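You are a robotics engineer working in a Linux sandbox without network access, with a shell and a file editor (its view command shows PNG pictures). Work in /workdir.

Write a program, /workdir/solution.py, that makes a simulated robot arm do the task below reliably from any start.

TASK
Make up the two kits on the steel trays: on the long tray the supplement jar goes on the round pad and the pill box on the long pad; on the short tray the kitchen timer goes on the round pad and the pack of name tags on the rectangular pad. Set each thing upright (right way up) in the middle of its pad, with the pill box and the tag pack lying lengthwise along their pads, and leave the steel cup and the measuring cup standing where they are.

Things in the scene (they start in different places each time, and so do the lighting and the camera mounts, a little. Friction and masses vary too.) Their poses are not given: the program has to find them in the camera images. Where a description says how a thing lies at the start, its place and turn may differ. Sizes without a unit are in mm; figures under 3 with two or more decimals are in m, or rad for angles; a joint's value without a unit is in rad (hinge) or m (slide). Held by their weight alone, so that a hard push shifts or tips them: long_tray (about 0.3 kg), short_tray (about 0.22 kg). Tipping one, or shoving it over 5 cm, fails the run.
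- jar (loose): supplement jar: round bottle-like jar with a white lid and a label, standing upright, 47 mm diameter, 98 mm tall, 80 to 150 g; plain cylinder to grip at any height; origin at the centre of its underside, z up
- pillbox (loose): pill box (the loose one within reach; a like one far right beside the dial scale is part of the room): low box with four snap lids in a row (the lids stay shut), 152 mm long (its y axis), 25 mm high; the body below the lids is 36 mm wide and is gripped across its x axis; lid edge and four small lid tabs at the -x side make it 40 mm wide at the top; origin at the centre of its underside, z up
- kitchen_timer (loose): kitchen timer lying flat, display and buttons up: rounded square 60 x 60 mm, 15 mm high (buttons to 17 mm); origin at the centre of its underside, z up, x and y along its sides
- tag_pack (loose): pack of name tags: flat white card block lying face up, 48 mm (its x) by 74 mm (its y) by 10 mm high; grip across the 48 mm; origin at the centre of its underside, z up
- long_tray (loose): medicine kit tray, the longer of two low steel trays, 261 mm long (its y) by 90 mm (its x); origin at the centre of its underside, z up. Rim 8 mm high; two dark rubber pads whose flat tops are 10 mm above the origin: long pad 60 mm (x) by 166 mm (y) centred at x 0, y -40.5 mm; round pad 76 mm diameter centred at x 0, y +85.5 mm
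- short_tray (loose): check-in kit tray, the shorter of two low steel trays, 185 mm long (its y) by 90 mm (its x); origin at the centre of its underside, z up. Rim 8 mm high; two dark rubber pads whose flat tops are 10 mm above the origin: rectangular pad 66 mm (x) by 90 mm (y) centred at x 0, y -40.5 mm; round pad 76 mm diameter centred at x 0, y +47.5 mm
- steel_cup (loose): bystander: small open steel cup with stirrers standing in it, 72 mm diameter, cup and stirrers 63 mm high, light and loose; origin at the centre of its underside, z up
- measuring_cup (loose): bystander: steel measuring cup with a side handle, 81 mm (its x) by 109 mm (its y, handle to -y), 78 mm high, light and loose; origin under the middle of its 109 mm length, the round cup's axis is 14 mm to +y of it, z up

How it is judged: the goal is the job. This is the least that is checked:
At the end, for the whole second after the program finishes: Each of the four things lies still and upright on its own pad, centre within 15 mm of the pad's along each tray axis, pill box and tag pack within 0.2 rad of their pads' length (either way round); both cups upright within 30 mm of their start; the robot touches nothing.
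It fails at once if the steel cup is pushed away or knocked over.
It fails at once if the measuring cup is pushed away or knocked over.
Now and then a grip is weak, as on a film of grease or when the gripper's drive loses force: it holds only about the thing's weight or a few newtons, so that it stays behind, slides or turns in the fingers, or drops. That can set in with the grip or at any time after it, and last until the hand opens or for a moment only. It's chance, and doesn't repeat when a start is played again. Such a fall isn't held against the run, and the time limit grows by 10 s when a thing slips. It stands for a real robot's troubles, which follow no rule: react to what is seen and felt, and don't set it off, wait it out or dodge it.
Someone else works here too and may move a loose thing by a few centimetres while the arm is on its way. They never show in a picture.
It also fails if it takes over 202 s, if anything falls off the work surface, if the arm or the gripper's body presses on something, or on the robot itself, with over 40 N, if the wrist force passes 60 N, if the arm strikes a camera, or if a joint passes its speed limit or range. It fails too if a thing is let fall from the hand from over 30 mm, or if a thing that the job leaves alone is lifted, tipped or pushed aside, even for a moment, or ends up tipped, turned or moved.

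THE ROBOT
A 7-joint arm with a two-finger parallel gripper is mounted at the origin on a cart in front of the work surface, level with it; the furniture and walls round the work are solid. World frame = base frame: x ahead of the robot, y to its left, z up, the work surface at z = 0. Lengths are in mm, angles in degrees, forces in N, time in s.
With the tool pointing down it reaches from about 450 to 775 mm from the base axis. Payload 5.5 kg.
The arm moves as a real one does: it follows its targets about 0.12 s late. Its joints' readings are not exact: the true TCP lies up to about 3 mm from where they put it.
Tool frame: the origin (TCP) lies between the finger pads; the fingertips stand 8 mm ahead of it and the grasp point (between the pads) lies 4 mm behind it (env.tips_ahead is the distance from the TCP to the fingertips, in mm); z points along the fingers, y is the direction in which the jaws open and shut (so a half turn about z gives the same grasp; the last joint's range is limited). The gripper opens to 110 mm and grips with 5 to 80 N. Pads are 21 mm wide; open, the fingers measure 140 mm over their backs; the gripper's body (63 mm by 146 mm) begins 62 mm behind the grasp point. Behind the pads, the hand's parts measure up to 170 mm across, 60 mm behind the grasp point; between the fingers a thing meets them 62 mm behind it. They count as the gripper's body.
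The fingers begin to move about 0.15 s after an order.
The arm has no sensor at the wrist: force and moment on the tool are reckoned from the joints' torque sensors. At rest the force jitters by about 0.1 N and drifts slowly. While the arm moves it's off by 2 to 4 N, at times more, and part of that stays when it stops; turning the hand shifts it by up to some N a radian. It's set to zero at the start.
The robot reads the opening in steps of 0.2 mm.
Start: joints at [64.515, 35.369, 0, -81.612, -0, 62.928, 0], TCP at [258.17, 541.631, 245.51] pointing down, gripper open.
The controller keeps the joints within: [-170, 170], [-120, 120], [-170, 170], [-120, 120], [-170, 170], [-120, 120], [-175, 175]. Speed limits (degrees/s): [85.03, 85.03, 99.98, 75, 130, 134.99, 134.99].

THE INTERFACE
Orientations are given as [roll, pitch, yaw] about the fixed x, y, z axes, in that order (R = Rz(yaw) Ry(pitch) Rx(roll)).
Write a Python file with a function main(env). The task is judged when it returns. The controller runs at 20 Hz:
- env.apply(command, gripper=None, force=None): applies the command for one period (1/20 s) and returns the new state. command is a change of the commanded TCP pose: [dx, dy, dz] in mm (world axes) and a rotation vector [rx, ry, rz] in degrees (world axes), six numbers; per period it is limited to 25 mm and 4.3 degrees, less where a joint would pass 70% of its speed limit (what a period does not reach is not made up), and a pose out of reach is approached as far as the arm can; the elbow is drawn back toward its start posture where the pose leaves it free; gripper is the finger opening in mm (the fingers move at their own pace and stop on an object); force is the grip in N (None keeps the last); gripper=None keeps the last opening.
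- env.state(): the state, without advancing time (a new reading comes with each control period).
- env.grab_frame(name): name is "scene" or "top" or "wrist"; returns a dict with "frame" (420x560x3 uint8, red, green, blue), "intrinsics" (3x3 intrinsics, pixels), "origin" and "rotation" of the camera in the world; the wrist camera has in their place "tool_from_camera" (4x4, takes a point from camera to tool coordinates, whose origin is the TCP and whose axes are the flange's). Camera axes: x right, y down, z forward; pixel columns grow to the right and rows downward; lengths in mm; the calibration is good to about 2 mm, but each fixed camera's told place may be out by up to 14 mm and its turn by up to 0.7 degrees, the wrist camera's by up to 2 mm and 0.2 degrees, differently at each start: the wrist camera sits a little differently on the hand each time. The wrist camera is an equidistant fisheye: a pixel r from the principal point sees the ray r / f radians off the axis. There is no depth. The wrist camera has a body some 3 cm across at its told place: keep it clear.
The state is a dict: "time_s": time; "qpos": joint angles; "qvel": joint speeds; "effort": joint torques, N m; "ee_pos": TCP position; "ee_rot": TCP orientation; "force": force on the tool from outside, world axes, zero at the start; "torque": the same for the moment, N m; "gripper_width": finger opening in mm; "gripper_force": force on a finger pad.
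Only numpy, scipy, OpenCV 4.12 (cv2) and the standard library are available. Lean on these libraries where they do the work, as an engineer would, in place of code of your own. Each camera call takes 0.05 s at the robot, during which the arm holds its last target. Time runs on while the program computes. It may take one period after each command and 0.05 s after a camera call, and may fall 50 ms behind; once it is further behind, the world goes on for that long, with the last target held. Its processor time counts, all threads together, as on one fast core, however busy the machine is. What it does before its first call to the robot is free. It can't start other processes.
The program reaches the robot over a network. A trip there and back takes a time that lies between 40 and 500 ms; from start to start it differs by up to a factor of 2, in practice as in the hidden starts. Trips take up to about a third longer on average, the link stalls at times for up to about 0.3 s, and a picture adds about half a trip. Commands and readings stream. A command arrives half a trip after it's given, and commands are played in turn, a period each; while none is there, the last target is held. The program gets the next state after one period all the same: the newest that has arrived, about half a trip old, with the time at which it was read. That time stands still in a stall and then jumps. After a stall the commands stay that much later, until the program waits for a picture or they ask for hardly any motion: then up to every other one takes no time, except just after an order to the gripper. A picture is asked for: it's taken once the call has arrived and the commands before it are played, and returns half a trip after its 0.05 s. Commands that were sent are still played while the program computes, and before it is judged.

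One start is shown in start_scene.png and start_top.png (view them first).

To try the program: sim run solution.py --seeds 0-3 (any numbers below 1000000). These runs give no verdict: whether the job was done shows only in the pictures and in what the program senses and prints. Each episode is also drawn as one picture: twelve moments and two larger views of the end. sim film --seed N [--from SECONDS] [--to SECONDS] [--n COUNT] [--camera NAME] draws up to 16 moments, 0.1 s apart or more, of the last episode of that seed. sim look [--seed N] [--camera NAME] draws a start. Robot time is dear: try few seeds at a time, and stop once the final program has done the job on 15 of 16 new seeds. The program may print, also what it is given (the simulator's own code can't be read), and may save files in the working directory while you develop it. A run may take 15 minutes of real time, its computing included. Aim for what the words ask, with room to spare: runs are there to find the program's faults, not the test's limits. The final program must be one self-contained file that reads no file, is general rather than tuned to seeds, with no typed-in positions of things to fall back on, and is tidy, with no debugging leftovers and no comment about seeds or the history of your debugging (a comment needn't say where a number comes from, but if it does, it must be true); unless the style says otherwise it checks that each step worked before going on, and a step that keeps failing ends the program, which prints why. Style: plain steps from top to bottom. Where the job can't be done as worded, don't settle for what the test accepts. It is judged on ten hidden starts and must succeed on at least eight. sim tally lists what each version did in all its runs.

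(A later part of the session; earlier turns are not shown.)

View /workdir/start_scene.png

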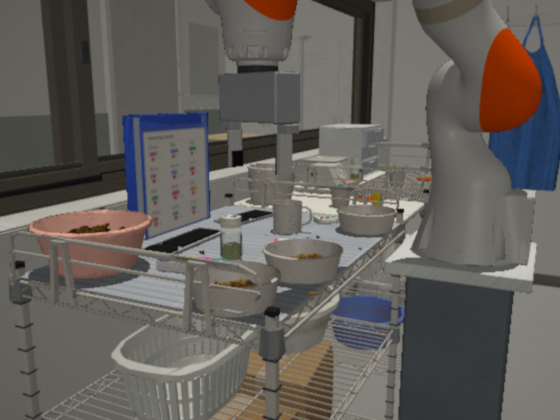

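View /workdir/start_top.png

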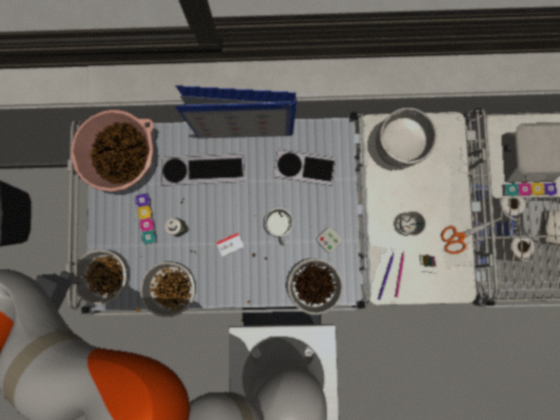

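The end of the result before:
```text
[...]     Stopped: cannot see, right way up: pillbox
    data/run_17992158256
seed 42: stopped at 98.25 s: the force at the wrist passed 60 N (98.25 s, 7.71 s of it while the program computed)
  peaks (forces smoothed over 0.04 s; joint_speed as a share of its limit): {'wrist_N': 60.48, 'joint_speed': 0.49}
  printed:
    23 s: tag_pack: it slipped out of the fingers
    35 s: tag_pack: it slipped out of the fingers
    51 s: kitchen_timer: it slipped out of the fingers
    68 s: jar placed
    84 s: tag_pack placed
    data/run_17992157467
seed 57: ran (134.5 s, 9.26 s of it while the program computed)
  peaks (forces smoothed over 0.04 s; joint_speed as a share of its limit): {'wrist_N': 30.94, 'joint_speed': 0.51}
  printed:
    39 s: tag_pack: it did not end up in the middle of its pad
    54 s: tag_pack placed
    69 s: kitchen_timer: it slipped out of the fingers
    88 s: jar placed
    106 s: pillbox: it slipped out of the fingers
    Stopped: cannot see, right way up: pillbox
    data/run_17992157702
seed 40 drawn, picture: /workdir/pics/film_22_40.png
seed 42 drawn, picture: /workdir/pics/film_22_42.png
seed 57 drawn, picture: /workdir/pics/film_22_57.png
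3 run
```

```bash
cd /workdir; for r in 17992158256 17992157467 17992157702; do echo; grep -v "plan_route.*climb 0" data/run_$r.txt | cut -c1-150 | tail -n +2 | grep -v "'jar'\|jar " ; done; sim film --seed 57 --from 103.5 --to 107 --n 12 --camera wrist
```

View /workdir/pics/film_22_42.png

View /workdir/pics/film_22_40.png

```text

  18.4 find_face (['tag_pack'], array([464.4, 241.5,   0. , 324.6]), 0.92, 1.0, 'v', 4)
  18.4 CONFIRM short_tray True [-0.4 -1.9  0.   0. ] 0.97 1.0 v 4
  20.7 find_face (['tag_pack'], array([464.3, 241.2,   0. , 324.8]), 0.96, 1.0, 'v', 5)
  20.7 line_up tag_pack [464.3 241.2  11.5 234.8] held [  0.    0.  -11.5  90. ] open 72 room 52
  24.3 INHAND tag_pack [-0.4 -0.   0.   0. ] 0.96 0.97 47.7 25 v 6
  24.3 plan_placing [634.8 172.7  22.5 265.9] room 20 [0. 0.]
  25.3 INJECT tag_pack [562.9 201.6  15.5 342.8] [ 28.5 -75.6]
  32.5 find_face (['kitchen_timer'], array([440.2,  -5.1,   0. , 348.4]), 0.91, 1.0, 'v', 8)
  32.6 CONFIRM long_tray True [ 0.2 -1.   0.  -0.2] 0.96 1.0 v 8
  34.6 find_face (['kitchen_timer'], array([439.3,  -5.5,   0. , 348.3]), 0.92, 1.0, 'v', 9)
  34.6 line_up kitchen_timer [439.3  -5.5  12.   78.3] held [  0.   0. -12. -90.] open 84 room 36
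  38.8 INHAND kitchen_timer [ 2.6  0.   0.  -0. ] 0.89 1.0 60.3 25 v 10
  38.8 plan_placing [638.3 260.7  23.   85.9] room 14 [0. 0.]
  38.9 plan_route [638.3 260.7  31.   85.9] climb 1
  40.4 INJECT kitchen_timer [592.5 111.6  20.   -7.4] [-7.6 12. ]
  45.7 find_face (['tag_pack'], array([610.6, 194.7,   0. , 161.6]), 0.91, 0.29, 'v', 11)
  45.7 CONFIRM tag_pack True [-12.    7.   10.  169.5] 0.0 0.0 v 11
  45.8 find_face (['kitchen_timer'], array([597.6, 116.4,   0. , 347.5]), 0.87, 1.0, 'v', 11)
  45.8 CONFIRM kitchen_timer True [  9.  -49.7   0.   -6.2] 0.0 0.0 v 11
  45.8 CONFIRM long_tray True [-1.2  0.7  0.  -0.2] 0.97 0.77 v 11
  45.8 CONFIRM short_tray True [ 3.5 -2.1  0.   1.3] 0.93 0.35 v 11
  51.9 plan_placing [614.6  28.  104.   90. ] room 31 [0. 0.]
  54.6 CONFIRM long_tray True [1.8 0.5 0.  0.3] 0.95 0.58 v 14
  54.7 plan_placing [615.9  28.2 104.   90. ] room 31 [0. 0.]
  58.7 CONFIRM long_tray True [ 0.2  0.7  0.  -0. ] 0.95 0.68 v 15
  62.8 find_face (['tag_pack'], array([569. , 200.8,  10. , 344.6]), 0.91, 1.0, 'v', 16)
  62.8 find_face (['long_tray'], None, 0.0, 0.0, 'v', 16)
  62.8 CONFIRM long_tray False [0. 0. 0. 0.] 0.0 0.0 v 16
  62.8 CONFIRM short_tray True [-2.   1.6  0.  -1.4] 0.95 0.89 v 16
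  65.8 find_face (['tag_pack'], array([573.6, 197.5,   0. , 345. ]), 0.89, 1.0, 'v', 17)
  69.4 find_face (['tag_pack'], array([568.7, 201.1,   9.7, 344.4]), 0.93, 1.0, 'v', 18)
  72.3 find_face (['tag_pack'], array([573.6, 197.7,   0. , 345. ]), 0.88, 1.0, 'v', 19)
  75.8 find_face (['tag_pack'], array([568.7, 201.1,   9.9, 344.4]), 0.93, 1.0, 'v', 20)
  79.6 find_face (['tag_pack'], array([571.9, 198.2,   0. , 344.6]), 0.87, 1.0, 'v', 21)
  79.7 CONFIRM long_tray True [-3.2  0.5  0.  -0. ] 0.96 0.66 v 21
  79.7 CONFIRM short_tray True [ 0.8 -1.1  0.   0. ] 0.96 0.71 v 21
  82.0 find_face (['tag_pack'], array([573.8, 197.5,   0. , 344.9]), 0.88, 1.0, 'v', 22)
  85.5 find_face (['tag_pack'], array([568.8, 201.2,  10.2, 344.3]), 0.93, 1.0, 'v', 23)
  88.5 find_face (['tag_pack'], array([573.6, 197.6,   0. , 345. ]), 0.88, 1.0, 'v', 24)
  92.0 find_face (['tag_pack'], array([568.7, 201.1,   9.7, 344.4]), 0.93, 1.0, 'v', 25)
  95.8 find_face (['tag_pack'], array([571.9, 198.2,   0. , 344.6]), 0.87, 1.0, 'v', 26)
  95.8 CONFIRM long_tray True [-0.  -0.1  0.   0. ] 0.95 0.67 v 26
  95.9 CONFIRM short_tray True [ 0. -0.  0. -0.] 0.96 0.71 v 26
  98.8 find_face (['tag_pack'], array([568.6, 200.7,   8.6, 344.4]), 0.94, 1.0, 'v', 27)
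 101.8 find_face (['tag_pack'], array([573.6, 197.7,   0. , 345. ]), 0.88, 1.0, 'v', 28)
 105.2 find_face (['tag_pack'], array([568.7, 201.2,   9.9, 344.4]), 0.93, 1.0, 'v', 29)
 108.2 find_face (['tag_pack'], array([573.6, 197.7,   0. , 345. ]), 0.88, 1.0, 'v', 30)
 111.5 find_face (['pillbox'], array([481.5, 352.1,   0. , 248.4]), 0.95, 1.0, 'v', 31)
 113.6 find_face (['pillbox'], array([481.2, 352.3,   0. , 248.4]), 0.95, 0.91, 'v', 32)
 113.7 line_up pillbox [481.2 352.3  20.  338.4] held [  0.   0. -20. -90.] open 60 room 36
 117.3 INHAND pillbox [ 1.  -0.2  0.  -0.1] 0.94 0.73 35.8 25 v 33
 117.3 plan_placing [592.9 -94.6  31.  259.7] room 23 [0. 0.]
 117.7 plan_route [592.9 -94.6  39.  259.7] climb 11
 120.9 INJECT pillbox [532.2 -57.4  19.  197.4] [  20.4 -115.5]
 128.2 find_face (['kitchen_timer'], array([558.5, 152.7,   0. , 184.8]), 0.83, 0.76, 'v', 35)
 128.2 CONFIRM tag_pack True [ 3.4  4.  -9.9  1.2] 0.0 0.0 v 35
 128.8 find_face (['long_tray'], array([643.8, -62.4,   0. , 353.3]), 0.89, 0.34, 'v', 35)
 128.8 CONFIRM long_tray True [45.2  0.1  0.   3.7] 0.1 0.4 v 35
 128.8 find_face (['short_tray'], array([651.1, 156.9,   0. , 341.9]), 0.64, 0.47, 'v', 35)
 128.8 CONFIRM short_tray False [0. 0. 0. 0.] 0.6 0.27 v 35
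 133.3 find_face (['pillbox'], array([547.8, -94.3,   0. , 161.7]), 0.55, 0.83, 'v', 36)
 133.4 CONFIRM long_tray True [ 0.2 -2.2  0.   0.6] 0.96 0.64 v 36
 143.2 find_face (['pillbox'], array([ 379.3, -261.3,    0. ,  343.4]), 0.74, 0.32, 'v', 40)
 143.3 find_face (['pillbox'], array([379.5, -11. ,   0. , 344. ]), 0.74, 0.32, 'v', 40)
 143.4 find_face (['pillbox'], array([379.6, 208.8,   0. , 344.3]), 0.74, 0.32, 'v', 40)
 143.4 find_face (['pillbox'], array([379.5, 408.6,   0. , 343.5]), 0.74, 0.32, 'v', 40)
 154.8 find_face (['pillbox'], array([595.3, 492.2,   0. , 269.7]), 0.56, 0.83, 'v', 45)
 154.9 find_face (['pillbox'], array([302.7, 304.1,   0. , 328.4]), 0.66, 0.33, 'v', 45)
 155.1 find_face (['pillbox'], array([307.4,  88.8,   0. , 343.6]), 0.74, 0.32, 'v', 45)
 155.1 find_face (['pillbox'], array([ 302. , -110.4,    0. ,  322.9]), 0.66, 0.37, 'v', 45)
 155.2 find_face (['pillbox'], array([ 307.2, -341.4,    0. ,  343.3]), 0.74, 0.32, 'v', 45)

  17.2 find_face (['tag_pack'], array([444.2, -91.7,   0. ,  21.9]), 0.91, 1.0, 'v', 4)
  17.3 CONFIRM long_tray True [ 0.9 -1.6  0.  -0.5] 0.92 0.6 v 4
  17.3 CONFIRM short_tray True [-0.6 -0.8  0.  -0.3] 0.94 0.86 v 4
  19.6 find_face (['tag_pack'], array([443.8, -92.2,   0. ,  21.8]), 0.95, 1.0, 'v', 5)
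  19.6 line_up tag_pack [443.8 -92.2  11.5 291.8] held [  0.    0.  -11.5  90. ] open 72 room 16
  25.9 find_face (['tag_pack'], array([438.2, -94.1,   0. ,  21.8]), 0.91, 1.0, 'v', 7)
  25.9 CONFIRM long_tray True [-0.1  0.   0.   0. ] 0.92 0.61 v 7
  25.9 CONFIRM short_tray True [-0.1  0.   0.  -0. ] 0.94 1.0 v 7
  28.2 find_face (['tag_pack'], array([437.8, -94.6,   0. ,  21.9]), 0.94, 1.0, 'v', 8)
  28.3 line_up tag_pack [437.8 -94.6  11.5 291.9] held [  0.    0.  -11.5  90. ] open 72 room 16
  32.1 INHAND tag_pack [ 0.1 -0.1  0.  -0. ] 0.95 0.97 47.7 25 v 9
  32.1 plan_placing [605.4 -79.4  22.5 275.9] room 53 [0. 0.]
  32.9 INJECT tag_pack [536.3 -85.8  15.5 372.5] [ 24.5 -52.8]
  40.5 find_face (['kitchen_timer'], array([398.9, 238.9,   0. ,   6.1]), 0.9, 1.0, 'v', 11)
  40.5 CONFIRM long_tray True [-2.3  0.7  0.   0.3] 0.9 1.0 v 11
  42.7 find_face (['kitchen_timer'], array([398.4, 239.1,   0. ,   6.2]), 0.92, 1.0, 'v', 12)
  42.8 line_up kitchen_timer [398.4 239.1  12.   96.2] held [  0.   0. -12. -90.] open 84 room 16
  46.8 INHAND kitchen_timer [ 2.2  0.1  0.  -0.1] 0.93 1.0 60.3 25 v 13
  46.8 plan_placing [594.3   7.7  23.   96. ] room 21 [0. 0.]
  48.8 INJECT kitchen_timer [570.8  81.9  19.    5.9] [-27.1  31.1]
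  54.0 find_face (['tag_pack'], array([551. , -97.7,   0. , 354.8]), 0.89, 1.0, 'v', 15)
  54.0 CONFIRM tag_pack True [-39.6 -11.6   0.  -12.7] 0.0 0.0 v 15
  54.1 find_face (['kitchen_timer'], array([572.2,  37.9,   0. ,   9.8]), 0.86, 1.0, 'v', 15)
  54.1 CONFIRM kitchen_timer True [-21.    8.8  10.    3.9] 0.0 0.0 v 15
  54.1 CONFIRM long_tray True [ 2.3 -0.6  0.  -0.2] 0.89 0.51 v 15
  54.5 find_face (['short_tray'], array([617.2, -69.6,   0. ,  -0.4]), 0.91, 0.92, 'v', 15)
  54.5 CONFIRM short_tray True [ 12.7 -31.9   0.   -6.3] 0.45 0.7 v 15
  60.2 plan_placing [623.5 285.2 104.   90. ] room 34 [0. 0.]
  63.9 CONFIRM long_tray True [-2.   2.   0.   0.6] 0.92 0.57 v 18
  63.9 plan_placing [620.4 287.  104.   90. ] room 37 [0. 0.]
  68.0 CONFIRM long_tray True [ 0.1  0.   0.  -0. ] 0.91 0.67 v 19
  71.5 find_face (['tag_pack'], array([546.3, -95.5,   0. , 354.5]), 0.91, 1.0, 'v', 20)
  71.6 find_face (['kitchen_timer'], array([570.8,  33.3,  10. ,   6.7]), 0.8, 1.0, 'v', 20)
  71.6 CONFIRM kitchen_timer True [  2.3   3.9 -10.   -3. ] 0.0 0.0 v 20
  71.6 CONFIRM long_tray True [ 2.7 -2.3  0.  -0.5] 0.93 0.55 v 20
  71.6 CONFIRM short_tray True [0.2 0.9 0.  0.4] 0.94 0.92 v 20
  74.0 find_face (['tag_pack'], array([544.3, -95. ,   0. , 354.5]), 0.93, 1.0, 'v', 21)
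  74.0 line_up tag_pack [534.3 -94.1  11.5 174.5] held [ -10.    -0.   -11.5 -180. ] open 98 room 21
  77.8 INHAND tag_pack [-0.3  1.8  0.  -0.2] 0.92 0.99 73.8 25 v 22
  77.8 plan_placing [ 607.8 -111.    22.5  180.2] room 54 [0. 0.]
  79.8 INHAND tag_pack [ 0.1 -0.   0.   0.1] 0.91 0.97 73.8 25 v 23
  79.8 CONFIRM short_tray True [-0.2 -0.5  0.  -0. ] 0.87 0.56 v 23
  79.8 plan_placing [ 607.6 -111.5   22.5  180.2] room 53 [0. 0.]
  84.0 find_face (['tag_pack'], array([ 622.5, -110.7,   11. ,   -0.3]), 0.92, 1.0, 'v', 24)
  84.0 CONFIRM short_tray True [ 0.4  0.5  0.  -0.1] 0.92 0.69 v 24
  88.3 find_face (['pillbox'], array([445.7, 409.8,   0. , 270.1]), 0.93, 1.0, 'v', 25)
  90.4 find_face (['pillbox'], array([445.8, 409.6,   0. , 270.1]), 0.94, 0.91, 'v', 26)
  90.5 line_up pillbox [445.8 409.6  20.  360.1] held [  0.   0. -20. -90.] open 60 room 32
  94.4 INHAND pillbox [ 0.7 -0.1  0.  -0.1] 0.94 0.73 35.8 25 v 27
  94.4 plan_placing [635.  159.5  31.  274.2] room 20 [0. 0.]
  97.0 INJECT pillbox [559.6 159.1  19.  223.4] [ 29.6 -94.9]

  19.9 find_face (['tag_pack'], array([459.8, 329.5,   0. , 354.9]), 0.92, 1.0, 'v', 4)
  19.9 CONFIRM long_tray True [-0.1  0.2  0.   1.2] 0.95 0.29 v 4
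  22.3 find_face (['tag_pack'], array([459.4, 328.6,   0. , 355. ]), 0.96, 1.0, 'v', 5)
  22.3 line_up tag_pack [459.4 328.6  11.5 265. ] held [  0.    0.  -11.5  90. ] open 72 room 26
  26.4 INHAND tag_pack [ 0.7 -0.1  0.   0.2] 0.96 0.97 47.7 25 v 6
  26.4 plan_placing [ 633.8 -140.9   22.5  274.3] room 55 [0. 0.]
  29.3 INJECT tag_pack [590.7   0.7  15.5 361.9] [-12.4  11.8]
  31.9 INHAND tag_pack [0.7 5.4 0.  1. ] 0.42 0.92 45.5 25 v 7
  32.0 find_face (['short_tray'], None, 0.0, 0.0, 'v', 7)
  32.0 CONFIRM short_tray False [0. 0. 0. 0.] 0.53 0.53 v 7
  34.1 INHAND tag_pack [0.4 7.1 0.  0.8] 0.42 0.92 45.5 25 v 8
  34.1 find_face (['short_tray'], None, 0.0, 0.0, 'v', 8)
  35.3 plan_placing [ 633.8 -140.9   22.5  274.3] room 55 [0. 0.]
  39.5 find_face (['tag_pack'], array([631.5, -94.4,  11. ,   4.8]), 0.92, 1.0, 'v', 9)
  39.5 CONFIRM short_tray True [-0.4  1.1  0.   0.1] 0.94 0.76 v 9
  41.6 find_face (['tag_pack'], array([631.2, -94.9,  10. ,   4.6]), 0.9, 1.0, 'v', 10)
  41.6 CONFIRM long_tray True [ 2.6  0.4  0.  -0.7] 0.97 0.19 v 10
  41.6 CONFIRM short_tray True [-0.3 -0.4  0.   0.2] 0.94 0.75 v 10
  44.0 find_face (['tag_pack'], array([630.8, -95.4,  10. ,   4.8]), 0.95, 1.0, 'v', 11)
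  44.1 line_up tag_pack [630.8 -95.4  21.5 274.8] held [  0.    0.  -11.5  90. ] open 72 room 29
  47.9 INHAND tag_pack [ 0.6 -0.1  0.   0.1] 0.96 0.97 47.7 25 v 12
  47.9 plan_placing [ 633.4 -140.2   22.5  274.7] room 55 [0. 0.]
  49.9 INHAND tag_pack [0. 0. 0. 0.] 0.96 0.97 47.7 25 v 13
  49.9 CONFIRM short_tray True [-0.   1.7  0.  -0.3] 0.94 0.53 v 13
  49.9 plan_placing [ 633.  -138.5   22.5  274.4] room 54 [0. 0.]
  54.3 find_face (['tag_pack'], array([ 634.2, -137.8,   11. ,    4.5]), 0.9, 1.0, 'v', 14)
  54.3 CONFIRM short_tray True [ 0.2 -0.7  0.   0. ] 0.93 0.73 v 14
  59.4 find_face (['kitchen_timer'], array([447.2,  43.1,   0. , 323.6]), 0.93, 1.0, 'v', 15)
  59.6 find_face (['tag_pack'], array([ 635.4, -141.7,   10. ,    4.7]), 0.82, 1.0, 'v', 15)
  59.7 CONFIRM short_tray True [-1.9 -2.4  0.  -0.4] 0.96 0.66 v 15
  61.8 find_face (['kitchen_timer'], array([446.8,  43.5,   0. , 323.3]), 0.94, 1.0, 'v', 16)
  61.9 line_up kitchen_timer [446.8  43.5  12.   53.3] held [  0.   0. -12. -90.] open 84 room 31
  66.1 INHAND kitchen_timer [ 1.6  0.1  0.  -0.2] 0.94 1.0 60.3 25 v 17
  66.1 plan_placing [624.1 -54.3  23.   94.4] room 21 [0. 0.]
  67.1 INJECT kitchen_timer [571.8 -24.7  19.   -8.3] [  6.6 -11.9]
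  72.9 find_face (['tag_pack'], array([ 656.9, -153.9,   10. ,  351.1]), 0.87, 1.0, 'v', 19)
  72.9 CONFIRM tag_pack True [ 20.4 -13.9   0.  -13.6] 0.0 0.0 v 19
  73.0 find_face (['kitchen_timer'], array([617.1, -34.2,   0. ,  14.4]), 0.89, 1.0, 'v', 19)
  73.0 CONFIRM kitchen_timer True [-14.5  15.   10.   10.2] 0.0 0.0 v 19
  73.2 find_face (['short_tray'], array([ 659.9, -115.5,    0. ,   -9.1]), 0.95, 0.57, 'v', 19)
  73.2 CONFIRM short_tray True [ 29.7 -16.3   0.  -13.2] 0.3 0.46 v 19
  79.5 plan_placing [595.8 256.5 104.   90. ] room 61 [0. 0.]
  84.1 CONFIRM long_tray True [-2.8 -1.6  0.  -0.8] 0.96 0.57 v 22
  84.1 plan_placing [594.1 255.  104.   90. ] room 62 [0. 0.]
  88.6 CONFIRM long_tray True [ 0.3  0.3  0.  -0.1] 0.95 0.67 v 23
  93.1 find_face (['pillbox'], array([ 486.3, -407. ,    0. ,  278.2]), 0.96, 1.0, 'v', 24)
  95.5 find_face (['pillbox'], array([ 485.6, -406.9,    0. ,  278.3]), 0.95, 0.8, 'v', 25)
  95.5 line_up pillbox [ 485.6 -406.9   20.   188.3] held [  0.   0. -20.  90.] open 60 room 29
  99.8 INHAND pillbox [-0.   0.2  0.  -0.2] 0.94 0.56 35.8 25 v 26
  99.8 plan_placing [584.2 129.7  31.  265.6] room 19 [0. 0.]
 100.3 plan_route [584.2 129.7  39.  265.6] climb 81
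 104.3 INJECT pillbox [506.7  77.8  19.  325.5] [ 28.1 -31.9]
 109.0 find_face (['pillbox'], None, 0.0, 0.0, 'v', 28)
 109.2 find_face (['long_tray'], array([627.4, 195.5,   0. , 366.7]), 0.85, 0.64, 'v', 28)
 109.2 CONFIRM long_tray True [37.8 28.3  0.  11.3] 0.07 0.34 v 28
 109.2 CONFIRM short_tray True [-5.   3.6  0.  -1. ] 0.94 0.15 v 28
 120.1 find_face (['pillbox'], array([684.8, 403.7,   0. , 317.2]), 0.47, 0.83, 'v', 32)
 120.1 find_face (['pillbox'], None, 0.0, 0.0, 'v', 32)
 120.3 find_face (['pillbox'], array([ 290.5, -139.4,    0. ,   -0.4]), 0.45, 0.92, 'v', 32)
 120.3 find_face (['pillbox'], None, 0.0, 0.0, 'v', 32)
 132.6 find_face (['pillbox'], array([ 391.2, -520.9,    0. ,  238.6]), 0.44, 1.0, 'v', 37)
 132.6 find_face (['pillbox'], None, 0.0, 0.0, 'v', 37)
 132.7 find_face (['pillbox'], array([ 290.3, -130.6,    0. ,  102.2]), 0.42, 1.0, 'v', 37)
 132.7 find_face (['pillbox'], None, 0.0, 0.0, 'v', 37)
 132.9 find_face (['pillbox'], array([614.5, 533.5,   0. , 234. ]), 0.56, 0.83, 'v', 37)
picture: /workdir/pics/part_1_57.png
```

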